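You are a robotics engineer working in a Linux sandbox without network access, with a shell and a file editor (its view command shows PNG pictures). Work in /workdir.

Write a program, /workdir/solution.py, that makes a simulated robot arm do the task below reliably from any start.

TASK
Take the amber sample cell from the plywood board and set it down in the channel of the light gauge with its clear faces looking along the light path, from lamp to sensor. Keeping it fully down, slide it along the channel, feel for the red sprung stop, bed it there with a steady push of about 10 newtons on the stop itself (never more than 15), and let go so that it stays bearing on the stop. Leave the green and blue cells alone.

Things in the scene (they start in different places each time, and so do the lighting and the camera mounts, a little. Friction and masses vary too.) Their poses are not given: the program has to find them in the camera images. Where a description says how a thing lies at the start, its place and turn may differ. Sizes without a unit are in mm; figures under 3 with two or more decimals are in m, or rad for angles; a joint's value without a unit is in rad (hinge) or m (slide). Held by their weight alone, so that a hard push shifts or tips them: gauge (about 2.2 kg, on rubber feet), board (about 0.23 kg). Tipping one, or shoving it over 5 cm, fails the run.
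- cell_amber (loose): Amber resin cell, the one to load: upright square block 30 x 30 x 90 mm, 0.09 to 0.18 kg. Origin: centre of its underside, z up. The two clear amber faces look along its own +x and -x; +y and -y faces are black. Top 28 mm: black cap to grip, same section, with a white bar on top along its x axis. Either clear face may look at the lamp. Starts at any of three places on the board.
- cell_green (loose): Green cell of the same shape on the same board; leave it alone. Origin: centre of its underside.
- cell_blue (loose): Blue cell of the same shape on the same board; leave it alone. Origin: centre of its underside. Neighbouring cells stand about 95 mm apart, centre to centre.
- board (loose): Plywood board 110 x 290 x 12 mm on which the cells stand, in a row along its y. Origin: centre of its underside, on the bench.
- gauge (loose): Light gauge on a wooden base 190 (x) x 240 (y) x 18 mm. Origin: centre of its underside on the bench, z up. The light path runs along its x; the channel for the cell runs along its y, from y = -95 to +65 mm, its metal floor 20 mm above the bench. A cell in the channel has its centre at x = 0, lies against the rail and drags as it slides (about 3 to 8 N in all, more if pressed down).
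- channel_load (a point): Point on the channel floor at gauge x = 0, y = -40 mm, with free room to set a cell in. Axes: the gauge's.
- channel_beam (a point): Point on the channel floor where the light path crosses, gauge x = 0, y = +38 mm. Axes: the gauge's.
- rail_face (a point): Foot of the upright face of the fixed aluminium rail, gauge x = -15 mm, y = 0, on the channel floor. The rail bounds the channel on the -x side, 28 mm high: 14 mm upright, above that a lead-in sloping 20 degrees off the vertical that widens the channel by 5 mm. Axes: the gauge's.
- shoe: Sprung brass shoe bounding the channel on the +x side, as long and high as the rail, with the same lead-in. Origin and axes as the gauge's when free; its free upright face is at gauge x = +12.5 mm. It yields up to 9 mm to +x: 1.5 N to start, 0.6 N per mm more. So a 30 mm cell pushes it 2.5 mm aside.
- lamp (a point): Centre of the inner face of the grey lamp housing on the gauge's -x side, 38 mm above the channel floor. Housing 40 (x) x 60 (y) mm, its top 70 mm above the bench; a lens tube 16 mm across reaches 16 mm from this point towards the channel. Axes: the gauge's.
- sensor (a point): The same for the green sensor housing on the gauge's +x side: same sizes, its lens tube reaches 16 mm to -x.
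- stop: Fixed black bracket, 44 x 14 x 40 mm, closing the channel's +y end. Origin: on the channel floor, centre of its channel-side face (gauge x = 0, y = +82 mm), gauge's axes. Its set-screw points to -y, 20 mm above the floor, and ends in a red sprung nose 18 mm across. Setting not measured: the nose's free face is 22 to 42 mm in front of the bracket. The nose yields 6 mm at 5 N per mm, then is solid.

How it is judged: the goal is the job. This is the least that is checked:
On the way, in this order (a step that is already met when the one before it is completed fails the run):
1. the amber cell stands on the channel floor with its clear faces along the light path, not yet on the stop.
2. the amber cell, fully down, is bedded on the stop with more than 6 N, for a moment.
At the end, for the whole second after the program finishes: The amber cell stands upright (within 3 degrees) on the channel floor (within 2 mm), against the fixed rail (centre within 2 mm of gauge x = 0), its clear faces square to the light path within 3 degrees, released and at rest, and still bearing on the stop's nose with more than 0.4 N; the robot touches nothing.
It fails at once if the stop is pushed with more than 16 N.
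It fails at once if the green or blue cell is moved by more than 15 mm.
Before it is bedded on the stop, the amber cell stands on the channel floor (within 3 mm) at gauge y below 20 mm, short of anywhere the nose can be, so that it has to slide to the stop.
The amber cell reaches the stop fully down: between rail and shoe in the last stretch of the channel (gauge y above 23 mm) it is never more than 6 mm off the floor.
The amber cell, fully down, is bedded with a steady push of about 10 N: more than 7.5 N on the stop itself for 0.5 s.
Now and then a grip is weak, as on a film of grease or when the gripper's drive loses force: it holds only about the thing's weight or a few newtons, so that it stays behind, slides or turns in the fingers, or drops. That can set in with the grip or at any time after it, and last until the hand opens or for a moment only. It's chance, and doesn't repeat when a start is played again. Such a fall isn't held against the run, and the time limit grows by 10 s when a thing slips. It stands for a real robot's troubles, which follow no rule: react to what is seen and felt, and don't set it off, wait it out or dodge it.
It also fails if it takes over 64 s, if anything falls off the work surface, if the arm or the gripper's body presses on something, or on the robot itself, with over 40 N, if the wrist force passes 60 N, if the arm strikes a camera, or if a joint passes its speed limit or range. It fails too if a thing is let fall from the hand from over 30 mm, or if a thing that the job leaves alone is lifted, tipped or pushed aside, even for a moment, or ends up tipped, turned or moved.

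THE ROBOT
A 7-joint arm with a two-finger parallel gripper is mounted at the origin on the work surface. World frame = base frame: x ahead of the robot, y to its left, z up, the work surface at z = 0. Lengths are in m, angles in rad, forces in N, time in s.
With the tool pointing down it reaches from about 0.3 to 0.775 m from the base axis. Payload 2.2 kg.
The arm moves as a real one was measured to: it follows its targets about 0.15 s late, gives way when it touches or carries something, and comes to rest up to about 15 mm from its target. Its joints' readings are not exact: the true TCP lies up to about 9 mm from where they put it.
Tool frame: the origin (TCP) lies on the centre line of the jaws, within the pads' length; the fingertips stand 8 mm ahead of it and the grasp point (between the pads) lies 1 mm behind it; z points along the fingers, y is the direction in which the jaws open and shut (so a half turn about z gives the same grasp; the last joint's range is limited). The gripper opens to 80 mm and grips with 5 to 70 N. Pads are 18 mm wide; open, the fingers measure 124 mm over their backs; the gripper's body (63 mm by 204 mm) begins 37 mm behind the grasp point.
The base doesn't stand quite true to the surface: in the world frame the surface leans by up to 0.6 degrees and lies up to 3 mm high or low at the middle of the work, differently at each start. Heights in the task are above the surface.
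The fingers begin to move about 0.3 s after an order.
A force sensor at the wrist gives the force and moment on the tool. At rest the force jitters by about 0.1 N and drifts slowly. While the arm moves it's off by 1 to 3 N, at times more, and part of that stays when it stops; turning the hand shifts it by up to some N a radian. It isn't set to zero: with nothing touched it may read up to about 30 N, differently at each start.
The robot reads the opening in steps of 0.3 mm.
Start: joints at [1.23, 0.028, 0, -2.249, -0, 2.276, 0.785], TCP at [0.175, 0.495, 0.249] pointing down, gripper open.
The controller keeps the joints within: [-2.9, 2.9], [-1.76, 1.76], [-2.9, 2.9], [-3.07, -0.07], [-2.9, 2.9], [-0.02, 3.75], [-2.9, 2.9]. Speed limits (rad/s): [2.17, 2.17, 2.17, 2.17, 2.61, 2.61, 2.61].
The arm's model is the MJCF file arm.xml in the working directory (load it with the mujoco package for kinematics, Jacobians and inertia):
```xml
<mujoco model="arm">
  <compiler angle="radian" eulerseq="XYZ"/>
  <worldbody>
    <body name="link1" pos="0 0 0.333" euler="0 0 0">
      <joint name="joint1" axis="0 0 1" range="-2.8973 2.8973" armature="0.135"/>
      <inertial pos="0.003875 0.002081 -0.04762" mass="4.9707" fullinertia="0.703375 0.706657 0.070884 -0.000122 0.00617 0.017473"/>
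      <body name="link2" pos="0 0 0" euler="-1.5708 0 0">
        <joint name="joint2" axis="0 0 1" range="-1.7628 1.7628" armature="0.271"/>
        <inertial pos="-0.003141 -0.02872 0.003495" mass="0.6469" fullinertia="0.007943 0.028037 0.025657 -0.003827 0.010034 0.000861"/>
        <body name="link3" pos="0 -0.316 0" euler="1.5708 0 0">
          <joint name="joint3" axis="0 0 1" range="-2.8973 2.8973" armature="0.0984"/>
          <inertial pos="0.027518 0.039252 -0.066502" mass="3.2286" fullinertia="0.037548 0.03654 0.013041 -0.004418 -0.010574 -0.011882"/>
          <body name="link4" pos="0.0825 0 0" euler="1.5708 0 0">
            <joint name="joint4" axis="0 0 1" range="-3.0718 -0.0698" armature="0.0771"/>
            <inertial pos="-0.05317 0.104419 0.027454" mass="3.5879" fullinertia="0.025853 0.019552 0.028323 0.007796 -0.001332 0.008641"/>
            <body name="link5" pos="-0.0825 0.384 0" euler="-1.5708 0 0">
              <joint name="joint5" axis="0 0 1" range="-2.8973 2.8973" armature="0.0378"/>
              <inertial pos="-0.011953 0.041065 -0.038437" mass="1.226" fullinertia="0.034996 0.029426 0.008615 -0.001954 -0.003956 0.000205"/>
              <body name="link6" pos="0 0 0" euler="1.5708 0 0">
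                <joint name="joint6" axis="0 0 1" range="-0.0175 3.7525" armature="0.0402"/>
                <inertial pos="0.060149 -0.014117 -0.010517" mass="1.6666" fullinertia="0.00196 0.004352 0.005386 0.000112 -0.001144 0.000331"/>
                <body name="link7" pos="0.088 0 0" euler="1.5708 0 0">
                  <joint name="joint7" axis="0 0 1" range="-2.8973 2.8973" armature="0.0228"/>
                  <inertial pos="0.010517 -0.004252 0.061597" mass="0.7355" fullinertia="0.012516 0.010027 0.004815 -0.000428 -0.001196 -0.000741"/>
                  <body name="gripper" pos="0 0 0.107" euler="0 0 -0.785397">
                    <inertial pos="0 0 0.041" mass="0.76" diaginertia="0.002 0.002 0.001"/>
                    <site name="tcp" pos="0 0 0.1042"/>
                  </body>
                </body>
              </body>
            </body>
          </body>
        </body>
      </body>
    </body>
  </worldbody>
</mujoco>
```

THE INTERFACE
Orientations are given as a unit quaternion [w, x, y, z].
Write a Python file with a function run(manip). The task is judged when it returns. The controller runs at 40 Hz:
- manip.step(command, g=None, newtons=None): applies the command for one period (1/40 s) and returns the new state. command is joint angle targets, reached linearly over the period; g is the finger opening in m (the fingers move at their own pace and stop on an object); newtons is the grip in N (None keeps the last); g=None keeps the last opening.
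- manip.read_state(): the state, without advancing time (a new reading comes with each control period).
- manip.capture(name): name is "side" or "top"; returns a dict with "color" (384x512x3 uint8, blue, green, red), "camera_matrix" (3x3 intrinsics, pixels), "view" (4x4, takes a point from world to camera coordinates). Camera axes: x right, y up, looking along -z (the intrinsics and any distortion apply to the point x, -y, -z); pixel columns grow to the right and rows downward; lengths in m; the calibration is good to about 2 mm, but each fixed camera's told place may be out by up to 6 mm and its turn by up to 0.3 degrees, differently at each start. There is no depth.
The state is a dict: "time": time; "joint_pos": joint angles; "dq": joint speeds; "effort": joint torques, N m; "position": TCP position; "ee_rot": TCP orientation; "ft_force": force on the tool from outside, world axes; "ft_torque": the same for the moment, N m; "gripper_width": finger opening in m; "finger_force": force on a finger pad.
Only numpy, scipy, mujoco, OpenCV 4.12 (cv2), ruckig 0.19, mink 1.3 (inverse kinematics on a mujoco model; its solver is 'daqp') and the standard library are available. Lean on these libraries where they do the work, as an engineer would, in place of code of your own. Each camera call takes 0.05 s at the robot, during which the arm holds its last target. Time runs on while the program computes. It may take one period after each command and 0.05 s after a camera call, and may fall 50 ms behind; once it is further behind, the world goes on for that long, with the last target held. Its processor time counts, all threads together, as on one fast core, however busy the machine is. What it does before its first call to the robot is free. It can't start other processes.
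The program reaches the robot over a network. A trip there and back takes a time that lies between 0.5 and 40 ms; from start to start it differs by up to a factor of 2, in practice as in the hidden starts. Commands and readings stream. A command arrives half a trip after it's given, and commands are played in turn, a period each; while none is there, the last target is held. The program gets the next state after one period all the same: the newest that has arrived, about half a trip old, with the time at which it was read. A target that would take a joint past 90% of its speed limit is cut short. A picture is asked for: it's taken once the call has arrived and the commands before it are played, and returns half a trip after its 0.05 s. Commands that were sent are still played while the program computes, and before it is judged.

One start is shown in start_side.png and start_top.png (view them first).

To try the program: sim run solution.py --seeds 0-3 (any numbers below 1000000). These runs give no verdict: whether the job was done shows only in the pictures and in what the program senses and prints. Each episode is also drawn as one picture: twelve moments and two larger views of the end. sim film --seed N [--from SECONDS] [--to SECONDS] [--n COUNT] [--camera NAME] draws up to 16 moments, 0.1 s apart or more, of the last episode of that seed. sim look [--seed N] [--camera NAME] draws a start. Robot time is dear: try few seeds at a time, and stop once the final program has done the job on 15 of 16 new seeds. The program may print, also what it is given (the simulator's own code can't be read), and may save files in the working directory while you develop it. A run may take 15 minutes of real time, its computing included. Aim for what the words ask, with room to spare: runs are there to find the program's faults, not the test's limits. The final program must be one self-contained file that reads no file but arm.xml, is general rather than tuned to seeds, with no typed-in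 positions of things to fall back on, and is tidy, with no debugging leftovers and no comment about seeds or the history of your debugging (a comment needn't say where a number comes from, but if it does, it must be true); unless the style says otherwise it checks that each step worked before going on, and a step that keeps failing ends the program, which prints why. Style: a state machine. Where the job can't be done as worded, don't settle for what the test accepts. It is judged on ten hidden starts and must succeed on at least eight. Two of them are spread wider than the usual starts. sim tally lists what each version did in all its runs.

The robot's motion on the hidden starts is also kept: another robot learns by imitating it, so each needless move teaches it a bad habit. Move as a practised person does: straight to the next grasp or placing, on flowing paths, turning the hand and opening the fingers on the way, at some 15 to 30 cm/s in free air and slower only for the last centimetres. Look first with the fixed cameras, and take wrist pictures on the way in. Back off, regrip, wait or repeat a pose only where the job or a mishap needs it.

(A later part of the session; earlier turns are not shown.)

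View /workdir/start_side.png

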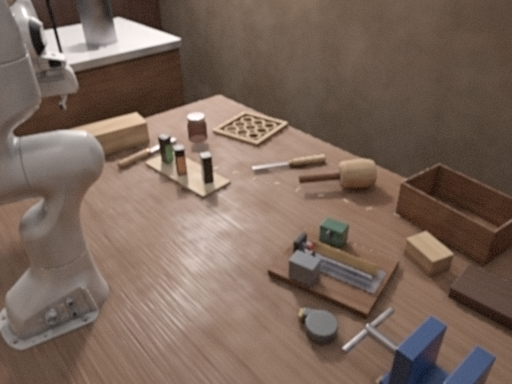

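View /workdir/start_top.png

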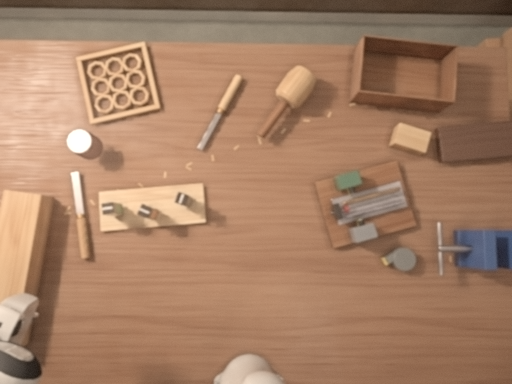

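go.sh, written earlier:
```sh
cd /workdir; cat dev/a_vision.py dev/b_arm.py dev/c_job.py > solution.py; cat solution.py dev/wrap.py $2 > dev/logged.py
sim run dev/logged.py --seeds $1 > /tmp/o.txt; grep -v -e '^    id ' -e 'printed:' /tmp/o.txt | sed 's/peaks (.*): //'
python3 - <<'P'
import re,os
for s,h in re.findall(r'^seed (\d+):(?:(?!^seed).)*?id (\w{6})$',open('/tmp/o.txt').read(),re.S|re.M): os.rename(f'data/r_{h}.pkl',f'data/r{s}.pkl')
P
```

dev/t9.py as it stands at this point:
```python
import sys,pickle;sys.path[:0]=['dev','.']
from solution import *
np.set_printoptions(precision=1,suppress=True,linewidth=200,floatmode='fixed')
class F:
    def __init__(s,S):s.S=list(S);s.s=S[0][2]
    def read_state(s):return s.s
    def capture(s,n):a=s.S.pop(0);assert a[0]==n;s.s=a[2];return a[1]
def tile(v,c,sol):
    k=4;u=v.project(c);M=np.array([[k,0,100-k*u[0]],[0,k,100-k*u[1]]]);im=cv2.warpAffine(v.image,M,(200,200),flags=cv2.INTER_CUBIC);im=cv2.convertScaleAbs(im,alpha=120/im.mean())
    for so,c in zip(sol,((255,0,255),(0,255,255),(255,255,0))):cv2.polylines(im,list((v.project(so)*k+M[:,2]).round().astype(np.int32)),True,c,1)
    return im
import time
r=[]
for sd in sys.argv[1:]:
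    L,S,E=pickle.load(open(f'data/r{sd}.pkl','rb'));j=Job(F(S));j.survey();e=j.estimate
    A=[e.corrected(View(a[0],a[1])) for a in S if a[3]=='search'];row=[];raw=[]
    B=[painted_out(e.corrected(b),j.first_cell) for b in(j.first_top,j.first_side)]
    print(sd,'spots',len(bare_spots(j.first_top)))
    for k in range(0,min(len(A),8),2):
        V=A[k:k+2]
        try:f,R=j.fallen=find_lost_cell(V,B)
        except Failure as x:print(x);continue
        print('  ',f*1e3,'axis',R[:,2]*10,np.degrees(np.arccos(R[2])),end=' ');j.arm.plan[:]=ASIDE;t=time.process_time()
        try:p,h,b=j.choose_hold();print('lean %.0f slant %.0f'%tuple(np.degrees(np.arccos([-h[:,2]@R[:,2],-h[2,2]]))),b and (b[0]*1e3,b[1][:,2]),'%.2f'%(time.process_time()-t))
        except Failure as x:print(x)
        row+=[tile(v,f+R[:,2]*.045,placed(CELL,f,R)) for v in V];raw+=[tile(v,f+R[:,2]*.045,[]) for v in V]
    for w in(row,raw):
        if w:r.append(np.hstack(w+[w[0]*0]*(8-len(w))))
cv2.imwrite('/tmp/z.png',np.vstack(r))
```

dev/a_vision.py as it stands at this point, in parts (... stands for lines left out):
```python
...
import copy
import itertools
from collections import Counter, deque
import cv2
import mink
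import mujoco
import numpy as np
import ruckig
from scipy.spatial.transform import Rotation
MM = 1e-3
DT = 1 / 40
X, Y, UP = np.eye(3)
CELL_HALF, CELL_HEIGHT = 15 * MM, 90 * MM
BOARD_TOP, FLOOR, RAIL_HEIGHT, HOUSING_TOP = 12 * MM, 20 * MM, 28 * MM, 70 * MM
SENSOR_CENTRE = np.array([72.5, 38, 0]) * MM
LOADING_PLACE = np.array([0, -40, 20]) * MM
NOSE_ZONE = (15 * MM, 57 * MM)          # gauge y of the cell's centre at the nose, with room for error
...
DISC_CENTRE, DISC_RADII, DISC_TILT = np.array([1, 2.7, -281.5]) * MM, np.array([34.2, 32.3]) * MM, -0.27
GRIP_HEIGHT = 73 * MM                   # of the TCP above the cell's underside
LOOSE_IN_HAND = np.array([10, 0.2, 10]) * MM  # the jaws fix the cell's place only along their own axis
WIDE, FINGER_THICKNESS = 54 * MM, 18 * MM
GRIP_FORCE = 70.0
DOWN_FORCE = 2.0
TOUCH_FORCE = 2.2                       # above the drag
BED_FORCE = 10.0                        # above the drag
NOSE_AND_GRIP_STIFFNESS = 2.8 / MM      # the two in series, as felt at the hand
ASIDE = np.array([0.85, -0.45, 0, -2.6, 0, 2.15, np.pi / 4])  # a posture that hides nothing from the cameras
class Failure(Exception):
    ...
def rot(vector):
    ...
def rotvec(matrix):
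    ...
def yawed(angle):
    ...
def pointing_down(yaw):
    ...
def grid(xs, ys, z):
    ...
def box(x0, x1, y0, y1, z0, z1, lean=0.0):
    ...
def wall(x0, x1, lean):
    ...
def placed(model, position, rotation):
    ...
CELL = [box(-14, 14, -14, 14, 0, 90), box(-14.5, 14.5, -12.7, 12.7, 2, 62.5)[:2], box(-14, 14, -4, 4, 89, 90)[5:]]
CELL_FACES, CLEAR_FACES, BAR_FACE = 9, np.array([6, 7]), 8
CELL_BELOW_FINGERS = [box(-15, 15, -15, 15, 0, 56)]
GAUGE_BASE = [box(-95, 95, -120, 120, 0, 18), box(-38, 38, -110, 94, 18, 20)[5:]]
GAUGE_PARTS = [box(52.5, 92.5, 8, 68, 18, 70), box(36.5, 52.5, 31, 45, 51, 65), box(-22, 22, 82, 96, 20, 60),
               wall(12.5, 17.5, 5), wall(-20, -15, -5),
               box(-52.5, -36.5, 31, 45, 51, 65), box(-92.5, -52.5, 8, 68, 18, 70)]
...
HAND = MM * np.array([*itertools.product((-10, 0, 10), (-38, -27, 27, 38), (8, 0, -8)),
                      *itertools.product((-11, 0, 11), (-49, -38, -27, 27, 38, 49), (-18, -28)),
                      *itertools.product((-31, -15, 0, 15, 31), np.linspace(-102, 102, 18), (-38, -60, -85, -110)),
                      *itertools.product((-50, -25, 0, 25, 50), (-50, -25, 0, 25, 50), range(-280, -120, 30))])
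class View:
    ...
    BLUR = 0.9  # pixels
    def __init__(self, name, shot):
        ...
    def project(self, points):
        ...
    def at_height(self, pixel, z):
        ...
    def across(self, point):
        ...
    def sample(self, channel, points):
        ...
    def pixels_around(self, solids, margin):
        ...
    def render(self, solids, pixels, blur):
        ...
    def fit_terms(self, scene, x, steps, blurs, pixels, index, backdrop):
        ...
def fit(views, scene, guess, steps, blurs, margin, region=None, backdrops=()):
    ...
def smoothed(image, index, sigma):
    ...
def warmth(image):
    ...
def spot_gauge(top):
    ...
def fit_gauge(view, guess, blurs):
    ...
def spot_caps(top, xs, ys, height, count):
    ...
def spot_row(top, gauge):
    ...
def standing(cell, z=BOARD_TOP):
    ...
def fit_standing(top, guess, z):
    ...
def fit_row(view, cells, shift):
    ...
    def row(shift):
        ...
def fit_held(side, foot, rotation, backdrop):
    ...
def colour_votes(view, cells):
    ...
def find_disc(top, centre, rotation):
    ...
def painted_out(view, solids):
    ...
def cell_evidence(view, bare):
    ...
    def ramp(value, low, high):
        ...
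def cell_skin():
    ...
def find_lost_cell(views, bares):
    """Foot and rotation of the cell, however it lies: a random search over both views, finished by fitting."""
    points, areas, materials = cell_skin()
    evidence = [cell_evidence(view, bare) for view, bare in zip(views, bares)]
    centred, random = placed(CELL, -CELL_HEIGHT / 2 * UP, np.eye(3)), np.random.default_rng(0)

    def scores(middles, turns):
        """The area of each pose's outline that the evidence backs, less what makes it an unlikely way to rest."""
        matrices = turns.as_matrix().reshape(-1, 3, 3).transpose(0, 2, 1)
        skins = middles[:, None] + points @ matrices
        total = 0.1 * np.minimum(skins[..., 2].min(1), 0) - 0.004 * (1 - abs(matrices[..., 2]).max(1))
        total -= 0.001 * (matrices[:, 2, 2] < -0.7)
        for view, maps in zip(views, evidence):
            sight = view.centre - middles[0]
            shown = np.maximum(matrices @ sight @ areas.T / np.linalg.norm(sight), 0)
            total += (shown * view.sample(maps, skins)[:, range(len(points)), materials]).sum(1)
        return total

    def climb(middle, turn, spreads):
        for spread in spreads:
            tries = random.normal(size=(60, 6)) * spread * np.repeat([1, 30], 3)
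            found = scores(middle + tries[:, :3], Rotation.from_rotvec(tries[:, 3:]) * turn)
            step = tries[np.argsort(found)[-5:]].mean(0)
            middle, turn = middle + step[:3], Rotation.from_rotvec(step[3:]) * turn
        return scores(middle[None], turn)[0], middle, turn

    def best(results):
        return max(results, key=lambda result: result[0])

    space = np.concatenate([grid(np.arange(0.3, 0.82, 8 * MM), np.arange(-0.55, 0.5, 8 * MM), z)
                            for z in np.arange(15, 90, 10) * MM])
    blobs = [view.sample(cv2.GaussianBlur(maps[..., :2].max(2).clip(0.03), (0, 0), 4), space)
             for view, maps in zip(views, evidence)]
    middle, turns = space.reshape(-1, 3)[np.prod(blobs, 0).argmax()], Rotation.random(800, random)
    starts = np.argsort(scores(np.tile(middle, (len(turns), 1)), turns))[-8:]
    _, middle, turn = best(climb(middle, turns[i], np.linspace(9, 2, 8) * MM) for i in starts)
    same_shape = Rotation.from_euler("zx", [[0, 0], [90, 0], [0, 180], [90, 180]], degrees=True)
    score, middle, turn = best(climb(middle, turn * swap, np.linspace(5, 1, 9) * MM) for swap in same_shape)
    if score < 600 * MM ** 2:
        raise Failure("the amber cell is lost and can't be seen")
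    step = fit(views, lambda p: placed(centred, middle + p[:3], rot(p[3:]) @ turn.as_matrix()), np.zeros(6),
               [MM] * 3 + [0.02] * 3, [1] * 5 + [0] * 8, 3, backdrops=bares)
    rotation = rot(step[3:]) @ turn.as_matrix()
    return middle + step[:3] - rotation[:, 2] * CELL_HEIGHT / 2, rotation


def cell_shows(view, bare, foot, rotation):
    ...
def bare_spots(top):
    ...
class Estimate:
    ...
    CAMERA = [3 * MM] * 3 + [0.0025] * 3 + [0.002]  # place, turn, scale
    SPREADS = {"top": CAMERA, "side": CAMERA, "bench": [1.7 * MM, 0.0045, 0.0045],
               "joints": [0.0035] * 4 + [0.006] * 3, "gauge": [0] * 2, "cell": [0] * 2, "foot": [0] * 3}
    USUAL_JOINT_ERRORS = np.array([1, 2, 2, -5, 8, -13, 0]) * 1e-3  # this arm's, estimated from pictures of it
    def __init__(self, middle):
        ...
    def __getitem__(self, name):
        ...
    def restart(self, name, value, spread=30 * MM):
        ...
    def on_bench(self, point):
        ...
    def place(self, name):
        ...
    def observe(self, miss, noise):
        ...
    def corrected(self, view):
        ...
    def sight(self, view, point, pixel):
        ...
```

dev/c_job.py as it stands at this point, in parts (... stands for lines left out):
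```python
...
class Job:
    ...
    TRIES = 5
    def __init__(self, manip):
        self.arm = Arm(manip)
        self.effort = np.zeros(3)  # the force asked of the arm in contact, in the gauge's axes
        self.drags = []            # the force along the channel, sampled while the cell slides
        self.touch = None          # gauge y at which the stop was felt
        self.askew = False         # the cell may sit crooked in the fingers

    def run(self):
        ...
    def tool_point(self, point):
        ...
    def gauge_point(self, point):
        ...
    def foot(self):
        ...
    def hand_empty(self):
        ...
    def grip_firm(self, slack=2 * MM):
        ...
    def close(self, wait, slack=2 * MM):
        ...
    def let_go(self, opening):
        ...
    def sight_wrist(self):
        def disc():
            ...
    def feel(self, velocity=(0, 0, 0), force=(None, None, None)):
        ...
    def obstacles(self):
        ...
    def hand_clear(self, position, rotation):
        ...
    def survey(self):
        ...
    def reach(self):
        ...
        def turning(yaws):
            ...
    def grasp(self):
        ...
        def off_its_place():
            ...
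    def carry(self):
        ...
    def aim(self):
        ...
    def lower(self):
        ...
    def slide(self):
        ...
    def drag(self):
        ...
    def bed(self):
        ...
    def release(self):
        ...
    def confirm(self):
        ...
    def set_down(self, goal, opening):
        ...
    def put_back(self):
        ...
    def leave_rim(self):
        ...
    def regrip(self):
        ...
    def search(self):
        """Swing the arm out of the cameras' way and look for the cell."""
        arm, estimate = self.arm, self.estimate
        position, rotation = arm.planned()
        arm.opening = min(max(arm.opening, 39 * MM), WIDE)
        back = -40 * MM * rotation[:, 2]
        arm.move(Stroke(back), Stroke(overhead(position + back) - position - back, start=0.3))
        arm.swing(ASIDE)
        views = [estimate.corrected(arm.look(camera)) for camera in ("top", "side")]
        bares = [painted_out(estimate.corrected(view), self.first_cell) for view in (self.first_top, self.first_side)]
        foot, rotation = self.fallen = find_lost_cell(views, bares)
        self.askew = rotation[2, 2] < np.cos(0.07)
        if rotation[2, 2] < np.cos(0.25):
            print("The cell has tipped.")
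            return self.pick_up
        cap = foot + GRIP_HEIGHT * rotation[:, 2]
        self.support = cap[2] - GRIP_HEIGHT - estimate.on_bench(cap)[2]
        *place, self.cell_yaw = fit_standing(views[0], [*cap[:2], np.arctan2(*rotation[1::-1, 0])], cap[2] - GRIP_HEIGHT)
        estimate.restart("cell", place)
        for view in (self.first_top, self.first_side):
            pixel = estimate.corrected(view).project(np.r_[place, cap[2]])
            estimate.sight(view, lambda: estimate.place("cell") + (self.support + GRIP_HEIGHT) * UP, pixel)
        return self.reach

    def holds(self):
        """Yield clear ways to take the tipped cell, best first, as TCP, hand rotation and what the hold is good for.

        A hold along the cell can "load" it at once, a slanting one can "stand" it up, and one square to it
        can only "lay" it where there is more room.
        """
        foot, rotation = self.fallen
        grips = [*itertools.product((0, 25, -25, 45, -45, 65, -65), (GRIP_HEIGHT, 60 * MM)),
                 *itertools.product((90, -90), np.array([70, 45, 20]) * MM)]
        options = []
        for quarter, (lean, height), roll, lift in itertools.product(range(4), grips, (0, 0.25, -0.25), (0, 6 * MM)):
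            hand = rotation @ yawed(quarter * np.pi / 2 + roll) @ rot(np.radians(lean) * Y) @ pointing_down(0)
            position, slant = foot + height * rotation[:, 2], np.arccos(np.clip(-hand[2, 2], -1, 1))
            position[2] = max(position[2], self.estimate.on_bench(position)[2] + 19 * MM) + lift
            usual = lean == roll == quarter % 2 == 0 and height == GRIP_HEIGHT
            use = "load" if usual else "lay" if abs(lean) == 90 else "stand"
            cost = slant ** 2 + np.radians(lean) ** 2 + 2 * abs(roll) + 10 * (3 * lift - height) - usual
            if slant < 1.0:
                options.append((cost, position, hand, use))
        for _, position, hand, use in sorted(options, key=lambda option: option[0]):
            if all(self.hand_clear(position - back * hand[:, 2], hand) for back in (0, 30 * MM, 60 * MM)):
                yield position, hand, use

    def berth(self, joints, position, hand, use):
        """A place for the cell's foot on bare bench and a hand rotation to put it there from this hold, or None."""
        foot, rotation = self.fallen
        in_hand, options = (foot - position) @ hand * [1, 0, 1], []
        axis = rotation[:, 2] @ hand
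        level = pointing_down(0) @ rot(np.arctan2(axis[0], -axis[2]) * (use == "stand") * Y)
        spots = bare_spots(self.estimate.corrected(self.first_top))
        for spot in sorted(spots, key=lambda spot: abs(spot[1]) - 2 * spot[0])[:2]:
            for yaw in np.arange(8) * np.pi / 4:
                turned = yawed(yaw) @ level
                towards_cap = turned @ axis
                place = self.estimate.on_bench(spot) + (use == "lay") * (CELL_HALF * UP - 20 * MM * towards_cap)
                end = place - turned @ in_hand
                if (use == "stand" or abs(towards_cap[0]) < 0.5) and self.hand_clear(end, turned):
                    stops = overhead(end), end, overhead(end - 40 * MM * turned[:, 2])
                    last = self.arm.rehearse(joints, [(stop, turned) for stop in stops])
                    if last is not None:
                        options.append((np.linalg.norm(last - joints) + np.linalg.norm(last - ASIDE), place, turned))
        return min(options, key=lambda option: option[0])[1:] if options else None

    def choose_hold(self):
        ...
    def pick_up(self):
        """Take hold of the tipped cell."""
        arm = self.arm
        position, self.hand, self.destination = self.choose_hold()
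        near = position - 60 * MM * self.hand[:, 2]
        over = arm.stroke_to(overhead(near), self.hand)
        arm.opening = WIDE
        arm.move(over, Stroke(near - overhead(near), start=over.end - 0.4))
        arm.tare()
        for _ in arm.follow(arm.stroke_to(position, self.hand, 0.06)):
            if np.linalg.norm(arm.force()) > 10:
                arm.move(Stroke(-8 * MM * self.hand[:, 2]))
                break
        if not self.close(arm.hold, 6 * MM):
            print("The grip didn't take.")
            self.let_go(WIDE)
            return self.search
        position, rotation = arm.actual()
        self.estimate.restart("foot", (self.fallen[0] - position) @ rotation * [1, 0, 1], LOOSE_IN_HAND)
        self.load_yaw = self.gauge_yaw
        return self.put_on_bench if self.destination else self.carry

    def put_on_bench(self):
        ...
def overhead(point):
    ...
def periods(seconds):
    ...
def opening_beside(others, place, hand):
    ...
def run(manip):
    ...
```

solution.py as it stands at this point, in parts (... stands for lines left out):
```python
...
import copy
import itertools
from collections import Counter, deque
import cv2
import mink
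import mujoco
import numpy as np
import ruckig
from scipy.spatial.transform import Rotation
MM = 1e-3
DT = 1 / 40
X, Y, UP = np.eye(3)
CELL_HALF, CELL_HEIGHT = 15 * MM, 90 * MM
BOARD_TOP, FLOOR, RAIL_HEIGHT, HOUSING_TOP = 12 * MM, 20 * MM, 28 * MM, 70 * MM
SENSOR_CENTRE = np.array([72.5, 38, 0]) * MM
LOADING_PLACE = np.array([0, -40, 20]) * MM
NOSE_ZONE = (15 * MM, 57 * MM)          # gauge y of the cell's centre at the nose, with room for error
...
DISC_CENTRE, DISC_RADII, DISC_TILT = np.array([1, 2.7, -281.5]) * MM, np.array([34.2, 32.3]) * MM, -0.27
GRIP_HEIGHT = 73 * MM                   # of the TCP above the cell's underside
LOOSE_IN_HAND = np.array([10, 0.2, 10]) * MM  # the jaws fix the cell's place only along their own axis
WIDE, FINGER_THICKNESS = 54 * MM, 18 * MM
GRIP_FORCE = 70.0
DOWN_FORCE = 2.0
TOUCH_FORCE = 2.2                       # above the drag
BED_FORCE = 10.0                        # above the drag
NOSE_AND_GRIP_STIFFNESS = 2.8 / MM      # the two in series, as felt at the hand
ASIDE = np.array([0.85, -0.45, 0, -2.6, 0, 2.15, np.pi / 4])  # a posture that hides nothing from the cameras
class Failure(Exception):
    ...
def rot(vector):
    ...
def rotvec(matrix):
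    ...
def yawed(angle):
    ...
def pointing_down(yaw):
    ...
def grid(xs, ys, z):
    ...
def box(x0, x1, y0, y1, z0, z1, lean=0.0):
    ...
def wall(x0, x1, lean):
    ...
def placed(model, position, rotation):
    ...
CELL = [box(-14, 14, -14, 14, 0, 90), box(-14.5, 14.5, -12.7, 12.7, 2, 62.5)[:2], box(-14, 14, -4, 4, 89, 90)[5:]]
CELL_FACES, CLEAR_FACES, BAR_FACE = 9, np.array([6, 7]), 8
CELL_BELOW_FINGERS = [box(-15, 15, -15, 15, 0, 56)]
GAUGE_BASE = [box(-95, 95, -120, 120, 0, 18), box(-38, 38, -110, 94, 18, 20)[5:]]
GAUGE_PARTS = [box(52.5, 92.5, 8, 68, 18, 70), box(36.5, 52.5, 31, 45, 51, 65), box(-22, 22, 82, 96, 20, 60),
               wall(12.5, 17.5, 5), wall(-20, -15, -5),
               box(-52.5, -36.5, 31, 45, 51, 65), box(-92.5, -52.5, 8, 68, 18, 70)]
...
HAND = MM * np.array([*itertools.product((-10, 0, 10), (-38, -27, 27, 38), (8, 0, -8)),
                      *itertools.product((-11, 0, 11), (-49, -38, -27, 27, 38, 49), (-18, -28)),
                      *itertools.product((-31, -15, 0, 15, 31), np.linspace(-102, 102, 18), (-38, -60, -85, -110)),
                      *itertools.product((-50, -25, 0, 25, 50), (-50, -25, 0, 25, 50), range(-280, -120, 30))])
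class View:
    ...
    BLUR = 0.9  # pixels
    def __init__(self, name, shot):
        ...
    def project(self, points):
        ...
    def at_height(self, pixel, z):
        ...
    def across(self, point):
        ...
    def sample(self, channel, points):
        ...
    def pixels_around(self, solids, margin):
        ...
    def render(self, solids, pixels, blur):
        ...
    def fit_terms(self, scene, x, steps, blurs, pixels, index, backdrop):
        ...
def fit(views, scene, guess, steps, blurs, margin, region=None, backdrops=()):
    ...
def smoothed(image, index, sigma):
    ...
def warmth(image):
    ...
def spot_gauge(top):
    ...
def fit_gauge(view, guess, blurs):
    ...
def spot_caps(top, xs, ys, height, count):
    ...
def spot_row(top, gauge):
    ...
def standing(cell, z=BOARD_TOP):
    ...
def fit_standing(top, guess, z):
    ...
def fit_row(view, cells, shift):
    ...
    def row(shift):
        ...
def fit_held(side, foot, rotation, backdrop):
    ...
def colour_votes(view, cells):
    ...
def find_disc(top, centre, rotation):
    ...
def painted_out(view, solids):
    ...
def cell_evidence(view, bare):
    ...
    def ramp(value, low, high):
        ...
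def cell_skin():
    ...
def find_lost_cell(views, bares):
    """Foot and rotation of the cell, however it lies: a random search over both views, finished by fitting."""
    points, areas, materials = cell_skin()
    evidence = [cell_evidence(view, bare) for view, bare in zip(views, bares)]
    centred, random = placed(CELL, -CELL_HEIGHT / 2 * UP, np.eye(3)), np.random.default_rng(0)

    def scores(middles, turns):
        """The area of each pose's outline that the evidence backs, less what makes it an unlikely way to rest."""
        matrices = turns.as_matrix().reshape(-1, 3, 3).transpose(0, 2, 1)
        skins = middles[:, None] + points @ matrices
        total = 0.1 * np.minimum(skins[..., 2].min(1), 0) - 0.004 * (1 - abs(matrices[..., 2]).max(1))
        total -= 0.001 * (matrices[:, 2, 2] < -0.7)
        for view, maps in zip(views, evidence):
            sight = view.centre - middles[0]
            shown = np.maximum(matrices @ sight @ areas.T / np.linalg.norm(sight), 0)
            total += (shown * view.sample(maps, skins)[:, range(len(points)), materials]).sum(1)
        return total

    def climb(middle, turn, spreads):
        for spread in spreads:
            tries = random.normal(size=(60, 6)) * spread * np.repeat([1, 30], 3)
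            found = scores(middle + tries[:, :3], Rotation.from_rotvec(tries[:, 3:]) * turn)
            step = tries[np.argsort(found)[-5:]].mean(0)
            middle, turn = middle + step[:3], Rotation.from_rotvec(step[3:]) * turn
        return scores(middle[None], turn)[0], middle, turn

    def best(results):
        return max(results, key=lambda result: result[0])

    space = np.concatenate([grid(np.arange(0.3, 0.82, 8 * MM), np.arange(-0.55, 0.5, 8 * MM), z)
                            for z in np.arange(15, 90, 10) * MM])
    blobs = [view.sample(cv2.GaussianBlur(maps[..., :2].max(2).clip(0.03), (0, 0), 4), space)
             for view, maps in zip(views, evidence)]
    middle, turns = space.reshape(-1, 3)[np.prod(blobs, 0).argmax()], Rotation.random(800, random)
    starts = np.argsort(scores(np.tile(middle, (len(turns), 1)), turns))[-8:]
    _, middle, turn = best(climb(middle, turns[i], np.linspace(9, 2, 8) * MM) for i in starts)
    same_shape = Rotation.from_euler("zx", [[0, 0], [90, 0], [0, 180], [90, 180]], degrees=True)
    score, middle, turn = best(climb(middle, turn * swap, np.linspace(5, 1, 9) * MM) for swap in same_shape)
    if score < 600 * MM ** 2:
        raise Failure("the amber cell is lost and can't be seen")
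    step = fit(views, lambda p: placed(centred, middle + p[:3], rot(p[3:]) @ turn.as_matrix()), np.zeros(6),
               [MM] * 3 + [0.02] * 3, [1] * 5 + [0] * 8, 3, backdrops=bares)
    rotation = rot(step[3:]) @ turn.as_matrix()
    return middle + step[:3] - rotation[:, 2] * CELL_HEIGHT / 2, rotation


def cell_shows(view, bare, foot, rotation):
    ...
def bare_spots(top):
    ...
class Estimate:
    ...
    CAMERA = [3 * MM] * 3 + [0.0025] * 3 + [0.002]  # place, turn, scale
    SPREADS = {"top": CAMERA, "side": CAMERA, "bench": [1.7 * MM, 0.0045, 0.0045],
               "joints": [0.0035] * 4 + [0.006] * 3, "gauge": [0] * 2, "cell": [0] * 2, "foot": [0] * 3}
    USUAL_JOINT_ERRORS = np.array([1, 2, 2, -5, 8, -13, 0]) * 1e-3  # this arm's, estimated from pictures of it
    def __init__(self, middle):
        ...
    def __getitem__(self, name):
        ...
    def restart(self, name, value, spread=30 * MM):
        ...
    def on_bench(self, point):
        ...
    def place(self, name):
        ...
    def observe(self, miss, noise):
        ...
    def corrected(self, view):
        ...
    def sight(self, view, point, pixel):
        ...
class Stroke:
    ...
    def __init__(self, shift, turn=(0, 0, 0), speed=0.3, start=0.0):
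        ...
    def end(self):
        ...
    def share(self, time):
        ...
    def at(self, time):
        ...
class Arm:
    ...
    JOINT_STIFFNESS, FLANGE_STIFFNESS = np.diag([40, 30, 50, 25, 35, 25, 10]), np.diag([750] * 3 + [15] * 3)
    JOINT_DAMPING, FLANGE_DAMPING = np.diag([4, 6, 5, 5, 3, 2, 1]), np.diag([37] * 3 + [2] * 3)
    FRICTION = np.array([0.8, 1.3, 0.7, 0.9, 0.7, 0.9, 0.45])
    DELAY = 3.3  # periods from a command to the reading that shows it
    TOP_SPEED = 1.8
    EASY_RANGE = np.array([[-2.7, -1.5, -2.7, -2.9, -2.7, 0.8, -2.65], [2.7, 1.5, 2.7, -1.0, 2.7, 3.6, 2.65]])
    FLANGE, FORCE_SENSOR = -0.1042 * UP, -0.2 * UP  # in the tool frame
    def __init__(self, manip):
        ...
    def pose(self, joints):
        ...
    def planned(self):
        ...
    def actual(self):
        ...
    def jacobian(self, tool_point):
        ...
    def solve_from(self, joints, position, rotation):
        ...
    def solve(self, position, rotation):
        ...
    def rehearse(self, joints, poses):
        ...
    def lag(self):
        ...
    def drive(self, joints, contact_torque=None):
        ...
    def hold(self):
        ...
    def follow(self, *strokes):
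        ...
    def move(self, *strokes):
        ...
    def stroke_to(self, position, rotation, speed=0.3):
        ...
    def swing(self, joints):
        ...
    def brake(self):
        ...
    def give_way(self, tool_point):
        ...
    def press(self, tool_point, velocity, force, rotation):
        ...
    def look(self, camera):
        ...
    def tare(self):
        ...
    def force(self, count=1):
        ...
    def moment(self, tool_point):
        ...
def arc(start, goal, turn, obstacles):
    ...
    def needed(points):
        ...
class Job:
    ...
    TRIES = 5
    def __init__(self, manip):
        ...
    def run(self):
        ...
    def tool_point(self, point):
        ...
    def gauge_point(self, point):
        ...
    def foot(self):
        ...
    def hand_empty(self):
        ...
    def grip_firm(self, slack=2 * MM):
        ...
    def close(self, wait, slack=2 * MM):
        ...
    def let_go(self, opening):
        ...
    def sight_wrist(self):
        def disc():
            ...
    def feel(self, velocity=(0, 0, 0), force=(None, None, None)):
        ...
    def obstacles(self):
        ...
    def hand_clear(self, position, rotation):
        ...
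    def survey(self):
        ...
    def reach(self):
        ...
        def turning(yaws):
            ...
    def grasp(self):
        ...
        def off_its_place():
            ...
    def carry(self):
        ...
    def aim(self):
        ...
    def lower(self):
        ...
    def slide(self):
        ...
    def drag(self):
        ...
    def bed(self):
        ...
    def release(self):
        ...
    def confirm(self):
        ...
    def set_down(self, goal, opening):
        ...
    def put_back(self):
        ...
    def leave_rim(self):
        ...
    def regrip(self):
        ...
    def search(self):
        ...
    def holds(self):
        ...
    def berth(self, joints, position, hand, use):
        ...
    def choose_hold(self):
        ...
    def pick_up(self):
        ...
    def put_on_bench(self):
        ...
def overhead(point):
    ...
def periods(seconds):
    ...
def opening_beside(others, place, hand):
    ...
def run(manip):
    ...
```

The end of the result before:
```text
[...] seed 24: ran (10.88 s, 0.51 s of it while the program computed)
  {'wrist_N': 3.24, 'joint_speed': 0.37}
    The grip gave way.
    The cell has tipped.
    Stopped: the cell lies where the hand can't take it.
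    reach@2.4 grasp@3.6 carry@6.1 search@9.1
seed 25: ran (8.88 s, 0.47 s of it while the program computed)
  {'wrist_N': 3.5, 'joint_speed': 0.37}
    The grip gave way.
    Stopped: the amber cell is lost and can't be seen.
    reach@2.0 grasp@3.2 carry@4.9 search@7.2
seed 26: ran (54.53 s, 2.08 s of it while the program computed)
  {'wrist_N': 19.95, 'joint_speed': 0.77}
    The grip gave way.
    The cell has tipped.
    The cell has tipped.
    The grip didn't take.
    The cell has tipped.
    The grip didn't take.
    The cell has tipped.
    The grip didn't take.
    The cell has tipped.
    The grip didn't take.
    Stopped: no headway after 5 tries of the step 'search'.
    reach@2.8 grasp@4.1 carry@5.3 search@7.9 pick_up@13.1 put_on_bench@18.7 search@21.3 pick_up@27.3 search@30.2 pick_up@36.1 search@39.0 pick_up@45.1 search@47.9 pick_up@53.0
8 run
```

```bash
cd /workdir; sed -i 's/    if score < 600 \* MM \*\* 2:/    print("%.0f"%(score*1e6),end="")\n    if 0:/' solution.py; python3 - <<'E'
s=open('dev/t9.py').read()
s=s.replace("min(len(A),8)","min(len(A),6 if sd=='20' else 4)").replace("row+=[tile(v,f+R[:,2]*.045,placed(CELL,f,R)) for v in V];raw+=[tile(v,f+R[:,2]*.045,[]) for v in V]","r.append(np.hstack([V[0].image[100:300,100:450].astype(np.uint8)]+[tile(v,f+R[:,2]*.045,placed(CELL,f,R)) for v in V]));cv2.putText(r[-1],sd,(5,20),0,.7,(255,0,0),2)")
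s=s[:s.index("    for w in(row")]+"r+=[r[0]*0]*(len(r)%2);cv2.imwrite('/tmp/z.png',np.vstack([np.hstack(r[i:i+2]) for i in range(0,len(r),2)]))\n"
open('dev/t9.py','w').write(s)
E
OMP_NUM_THREADS=1 OPENBLAS_NUM_THREADS=1 python3 dev/t9.py 16 17 18 19 20 21 22 23 24 25 26 2>/dev/null
```

View /tmp/z.png

```text
16 spots 10
2680   [ 577.7 -320.3   55.7] axis [ -0.7 -10.0  -0.6] [81.1  9.6 93.7] lean 65 slant 30 (array([ 377.6, -159.7,    0.6]), array([-0.9,  0.0, -0.4])) 0.11
2344   [ 371.0 -171.5   -0.1] axis [0.9 1.3 9.9] [96.6 83.9  9.0] lean nan slant 9 None 0.03
17 spots 14
3109   [ 491.0 -269.9   32.5] axis [-0.4 -2.7  9.6] [ 92.0 105.8  15.9] lean nan slant 16 None 0.03
18 spots 8
2314   [490.4 -11.7   7.9] axis [ 1.7 -3.6  9.2] [ 91.9 113.2  23.3] lean 0 slant 23 (array([ 391.7, -121.2,    0.2]), array([ 0.0,  0.0, -1.0])) 0.11
1862   [ 387.9 -125.1   -0.3] axis [ 0.2  0.4 10.0] [92.3 91.0  2.5] lean nan slant 3 None 0.03
19 spots 16
2293   [513.2 -81.7  16.4] axis [-2.8 -9.6  0.3] [96.3  6.5 88.5] lean 65 slant 24 (array([408.0,  40.9,   0.2]), array([-0.0, -0.9, -0.4])) 0.08
-1980   [776.8  -5.3  -8.7] axis [-5.6 -4.9  6.6] [41.6 88.0 48.5] lean nan slant 49 None 0.03
20 spots 10
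2293   [488.0 -79.1  16.9] axis [-9.8  1.7 -0.5] [ 4.2 86.9 92.8] lean 90 slant 12 (array([410.0, -20.0,  15.0]), array([ 0.0,  0.0, -1.0])) 0.08
1710   [411.9 -62.2  14.5] axis [-0.1 10.0 -0.2] [178.7  89.7  91.3] lean 65 slant 26 (array([410.0,   0.0,  -0.0]), array([ 0.0,  0.9, -0.4])) 0.07
300   [373.5 -66.4  29.2] axis [4.6 6.8 5.7] [138.4  69.8  55.5] lean 25 slant 34 (array([410.0,   0.0,  -0.0]), array([ 0.3,  0.3, -0.9])) 0.09
21 spots 20
3163   [ 638.8 -236.3   41.1] axis [ 9.6 -2.5 -0.9] [ 89.1 174.5  95.4] lean 90 slant 5 (array([ 439.5, -115.9,   14.0]), array([ 0.0,  0.0, -1.0])) 0.14
22 spots 28
1700   [ 405.3 -111.6  112.5] axis [ 4.5  8.9 -0.5] [ 16.5 106.3  92.7] lean 45 slant 50 (array([499.8, 101.3,  -0.0]), array([ 0.0,  0.7, -0.7])) 0.10
1688   [ 392.8 -101.7  111.2] axis [ 7.3  6.7 -1.1] [155.0  65.9  96.5] lean 45 slant 56 (array([499.8, 101.3,  -0.0]), array([ 0.0,  0.7, -0.7])) 0.10
23 spots 38
2610   [580.8 -41.6  -0.4] axis [ 0.0  0.1 10.0] [90.4 90.5  0.7] lean nan slant 1 None 0.03
24 spots 18
2735   [ 593.4 -200.8   49.6] axis [  0.1 -10.0   0.0] [ 37.8 127.8  89.9] the cell lies where the hand can't take it
25 spots 19
483   [284.4 532.2  62.7] axis [-7.5 -2.8  6.0] [49.7 61.6 53.4] lean nan slant 53 None 0.03
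26 spots 13
2537   [518.0 -62.0  14.1] axis [ 6.7 -7.4  0.0] [ 87.9 177.9  89.8] lean 65 slant 25 (array([352.8, -71.5,  -0.3]), array([ 0.0,  0.9, -0.4])) 0.08
745   [342.6 517.4  68.9] axis [-9.7  0.1  2.6] [71.2 24.5 74.8] lean 45 slant 34 (array([352.8, -71.5,  -0.3]), array([ 0.0,  0.7, -0.7])) 0.09
```

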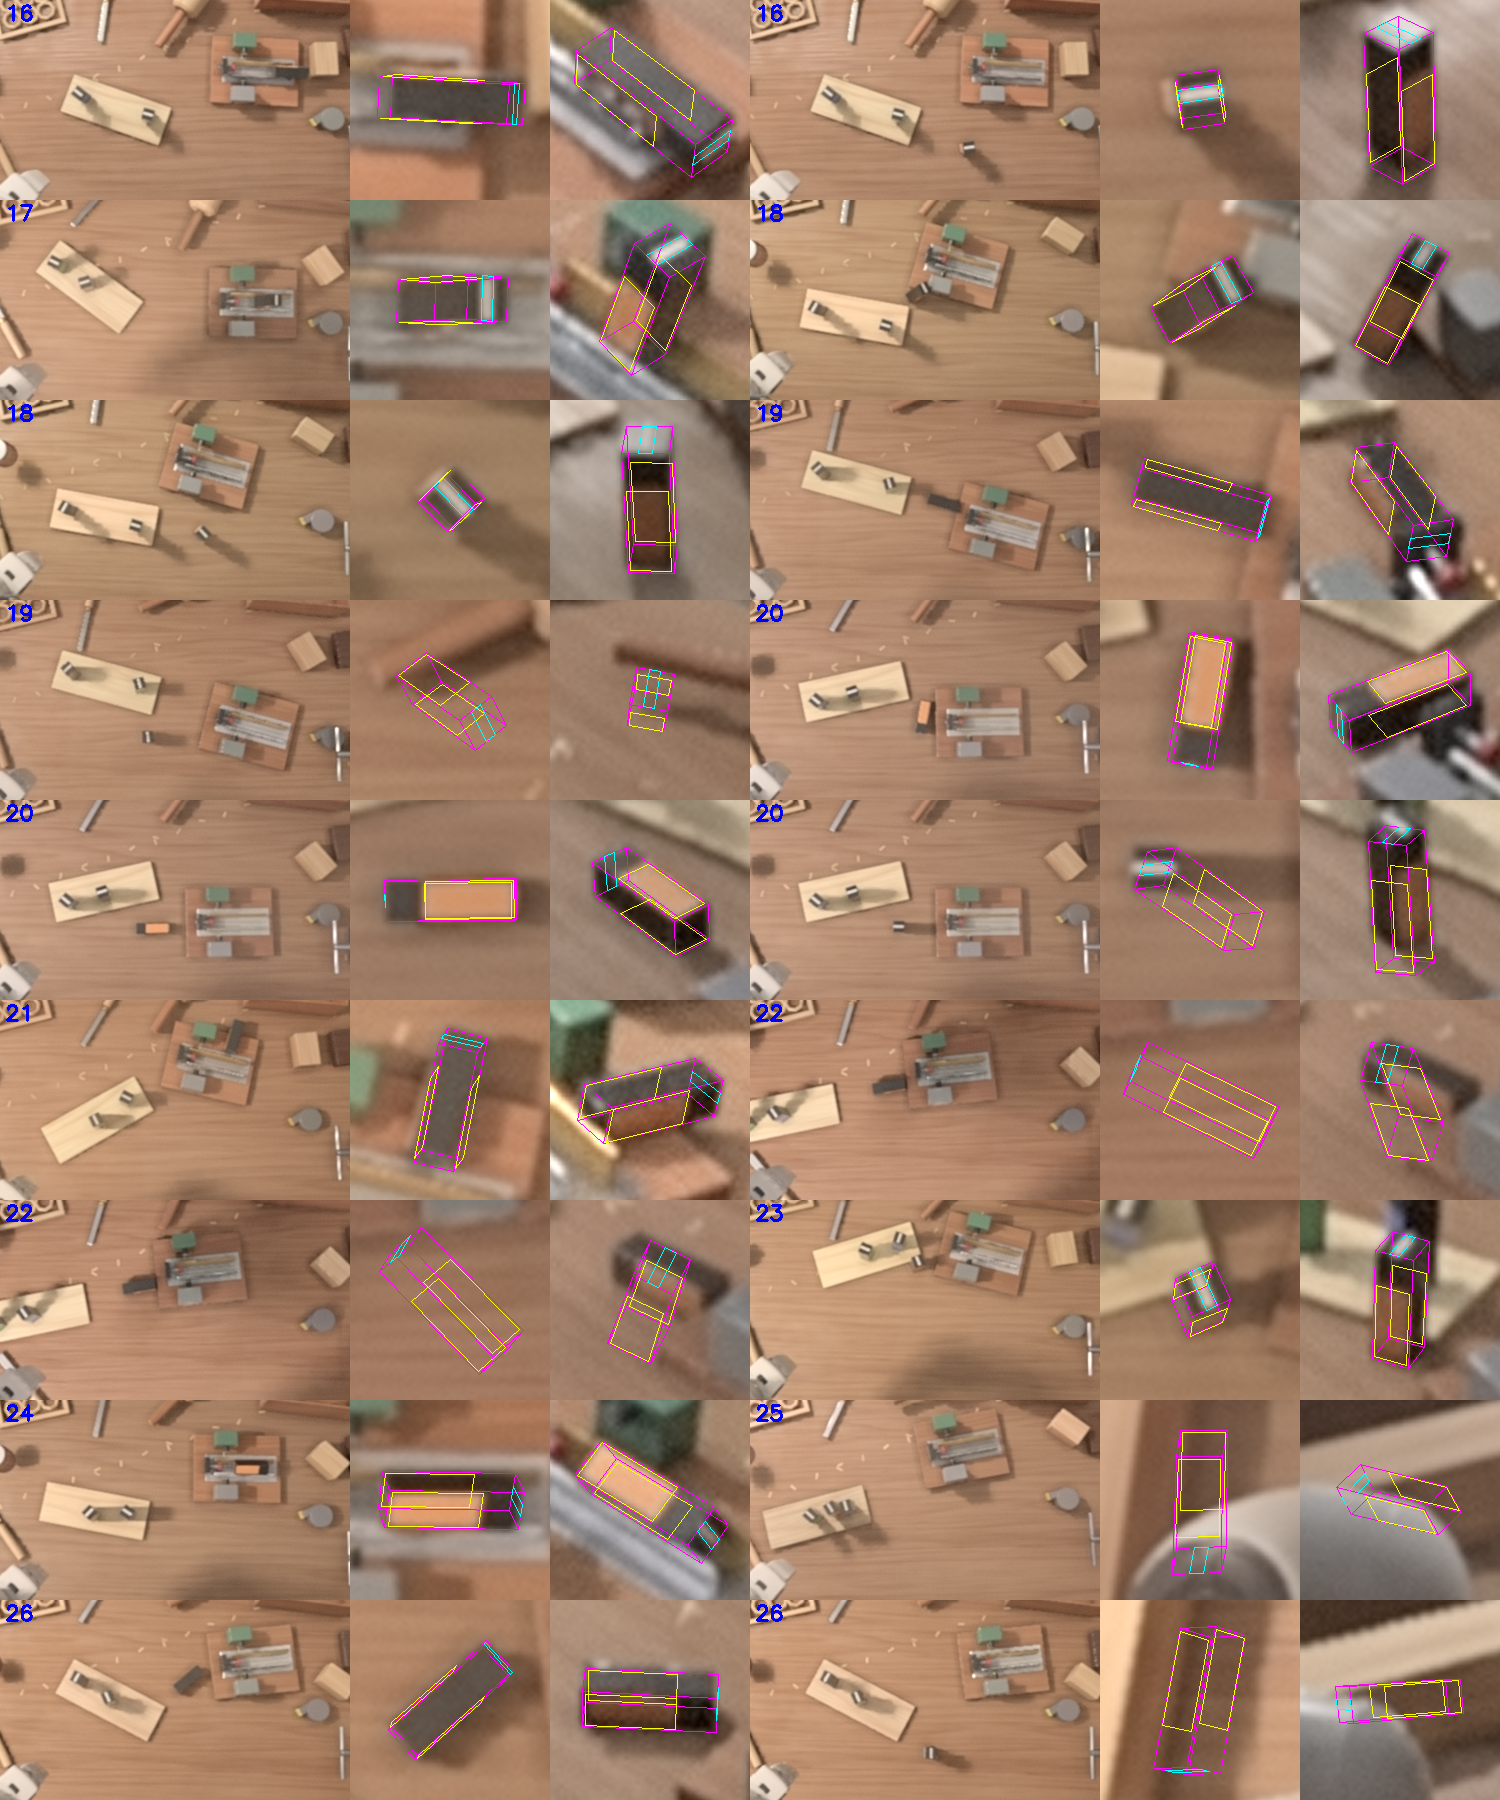

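```bash
cd /workdir; python3 - <<'E'
def sub(s,a,b):
    assert a in s,a
    return s.replace(a,b)
s=open('dev/a_vision.py').read()
a=s.index("ASIDE =");b=s.index("\n",a)+1;s=s[:a]+s[b:]
a=s.index("    blobs = [view");b=s.index("    same_shape =")
s=s[:a]+'''    blobs = np.prod([view.sample(cv2.GaussianBlur(maps[..., :2].max(2).clip(0.01), (0, 0), 3), space)
                     for view, maps in zip(views, evidence)], 0)
    climbs = []
    for _ in range(3):
        middle = space.reshape(-1, 3)[blobs.argmax()]
        blobs[np.linalg.norm(space - middle, axis=2) < 35 * MM] = 0
        for start, turns, count in ((middle, Rotation.random(500, random), 4),
                                    ([*middle[:2], 52 * MM], Rotation.from_rotvec(np.outer(np.arange(12) / 4, UP)), 1)):
            ranked = np.argsort(scores(np.tile(start, (len(turns), 1)), turns))
            climbs += [climb(start, turns[i], np.linspace(8, 2, 8) * MM) for i in ranked[-count:]]
    _, middle, turn = best(climbs)
'''+s[b:]
open('dev/a_vision.py','w').write(s)
s=open('dev/c_job.py').read()
s=sub(s,"arm.swing(ASIDE)","arm.swing(self.home)")
s=sub(s,"last - ASIDE","last - self.home")
s=sub(s,"        self.arm = Arm(manip)\n","        self.arm = Arm(manip)\n        self.home = self.arm.plan[0].copy()\n")
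s=sub(s,"Swing the arm out of the cameras' way and look for the cell.","Swing back to the start, where the pictures differ from the first ones only by the cell, and find it.")
s=sub(s,"(0, 0.25, -0.25)","(0, 0.25, -0.25, 0.6, -0.6)")
s=sub(s,"arm.hold, 6 * MM","arm.hold, 13 * MM")
open('dev/c_job.py','w').write(s)
E
sed -i 's/ASIDE/j.home/' dev/t9.py; bash dev/go.sh 19-26 dev/f_drop.py | grep -v drawn
```

```text
seed 19: ran (45.53 s, 1.19 s of it while the program computed)
  {'wrist_N': 17.76, 'joint_speed': 0.71}
    The grip gave way.
    The cell has tipped.
    Taking a fresh grip in the channel.
    Taking a fresh grip in the channel.
    Bedded with 10.0 N on top of 6.4 N of drag.
    Done: the cell stands at the stop.
    reach@2.9 grasp@4.2 carry@5.8 search@9.1 pick_up@15.1 put_on_bench@20.4 search@23.2 reach@26.1 grasp@27.5 carry@29.5 aim@30.0 lower@31.4[0.2, -40.1, 1.1] regrip@32.8 lower@34.7[-1.0, -39.5, -22.0] regrip@36.5 lower@36.8[1.4, -40.5, -4.2] slide@40.4[1.6, 40.8, -3.7] bed@41.9 release@44.0
seed 20: ran (57.26 s, 1.72 s of it while the program computed)
  {'wrist_N': 14.97, 'joint_speed': 0.73}
    The grip gave way.
    The cell has tipped.
    The cell has tipped.
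    Taking a fresh grip in the channel.
    Bedded with 10.0 N on top of 4.3 N of drag.
    Done: the cell stands at the stop.
    reach@3.1 grasp@4.3 carry@5.7 search@8.9 pick_up@14.5 put_on_bench@20.1 search@23.5 pick_up@28.8 put_on_bench@34.3 search@38.5 reach@41.4 grasp@42.8 carry@44.8 aim@45.4 lower@46.6[0.8, -40.0, 2.0] regrip@48.1 lower@48.5[0.0, -39.9, -0.1] slide@52.0[0.6, 39.9, -0.8] bed@53.6 release@55.7
seed 21: ran (12.27 s, 1.03 s of it while the program computed)
  {'wrist_N': 2.97, 'joint_speed': 0.57}
    The grip gave way.
    The cell has tipped.
    Stopped: the cell lies where the hand can't take it.
    reach@2.2 grasp@3.5 carry@6.2 search@10.0
seed 22: ran (39.16 s, 1.18 s of it while the program computed)
  {'wrist_N': 18.7, 'joint_speed': 0.7}
    The grip gave way.
    The cell has tipped.
    Bedded with 10.1 N on top of 4.1 N of drag.
    Done: the cell stands at the stop.
    reach@2.5 grasp@3.7 carry@5.6 search@8.7 pick_up@14.0 put_on_bench@19.5 search@23.0 reach@25.8 grasp@27.2 carry@29.0 aim@29.6 lower@30.8[1.8, -40.5, 1.9] slide@34.2[1.1, 37.2, 1.9] bed@35.6 release@37.6
seed 23: ran (28.29 s, 0.68 s of it while the program computed)
  {'wrist_N': 15.86, 'joint_speed': 0.37}
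    The grip gave way.
    The grip gave way.
    Bedded with 10.1 N on top of 5.4 N of drag.
    Done: the cell stands at the stop.
    reach@2.6 grasp@3.9 carry@5.7 search@9.0 reach@12.4 grasp@13.8 carry@14.2 put_back@16.0 grasp@16.8 carry@18.4 aim@19.0 lower@20.3[0.8, -39.2, 2.0] slide@23.4[1.2, 33.1, 1.9] bed@24.8 release@26.8
seed 24: ran (26.96 s, 1.19 s of it while the program computed)
  {'wrist_N': 22.36, 'joint_speed': 0.72}
    The grip gave way.
    The cell has tipped.
    The cell has tipped.
    Stopped: the cell lies where the hand can't take it.
    reach@2.4 grasp@3.7 carry@6.1 search@9.7 pick_up@16.1 put_on_bench@21.7 search@25.0
seed 25: ran (52.53 s, 1.68 s of it while the program computed)
  {'wrist_N': 14.84, 'joint_speed': 0.78}
    The grip gave way.
    The cell has tipped.
    The cell has tipped.
    Bedded with 10.4 N on top of 3.7 N of drag.
    Stopped: the cell isn't seen standing at the stop.
    reach@2.0 grasp@3.2 carry@4.9 search@7.7 pick_up@12.6 put_on_bench@18.1 search@21.8 pick_up@27.4 put_on_bench@32.8 search@35.9 reach@38.9 grasp@40.3 carry@42.0 aim@42.6 lower@44.1[1.4, -38.7, -0.2] slide@47.4[1.0, 36.3, -0.3] bed@48.9 release@51.0
seed 26: ran (41.63 s, 1.15 s of it while the program computed)
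  {'wrist_N': 15.66, 'joint_speed': 0.7}
    The grip gave way.
    The cell has tipped.
    Bedded with 10.6 N on top of 5.5 N of drag.
    Done: the cell stands at the stop.
    reach@2.8 grasp@4.1 carry@5.3 search@8.4 pick_up@14.4 put_on_bench@20.7 search@25.1 reach@28.2 grasp@29.6 carry@31.6 aim@32.2 lower@33.5[1.1, -39.8, 0.8] slide@36.3[1.5, 30.5, 0.6] bed@38.0 release@40.1
8 run
```

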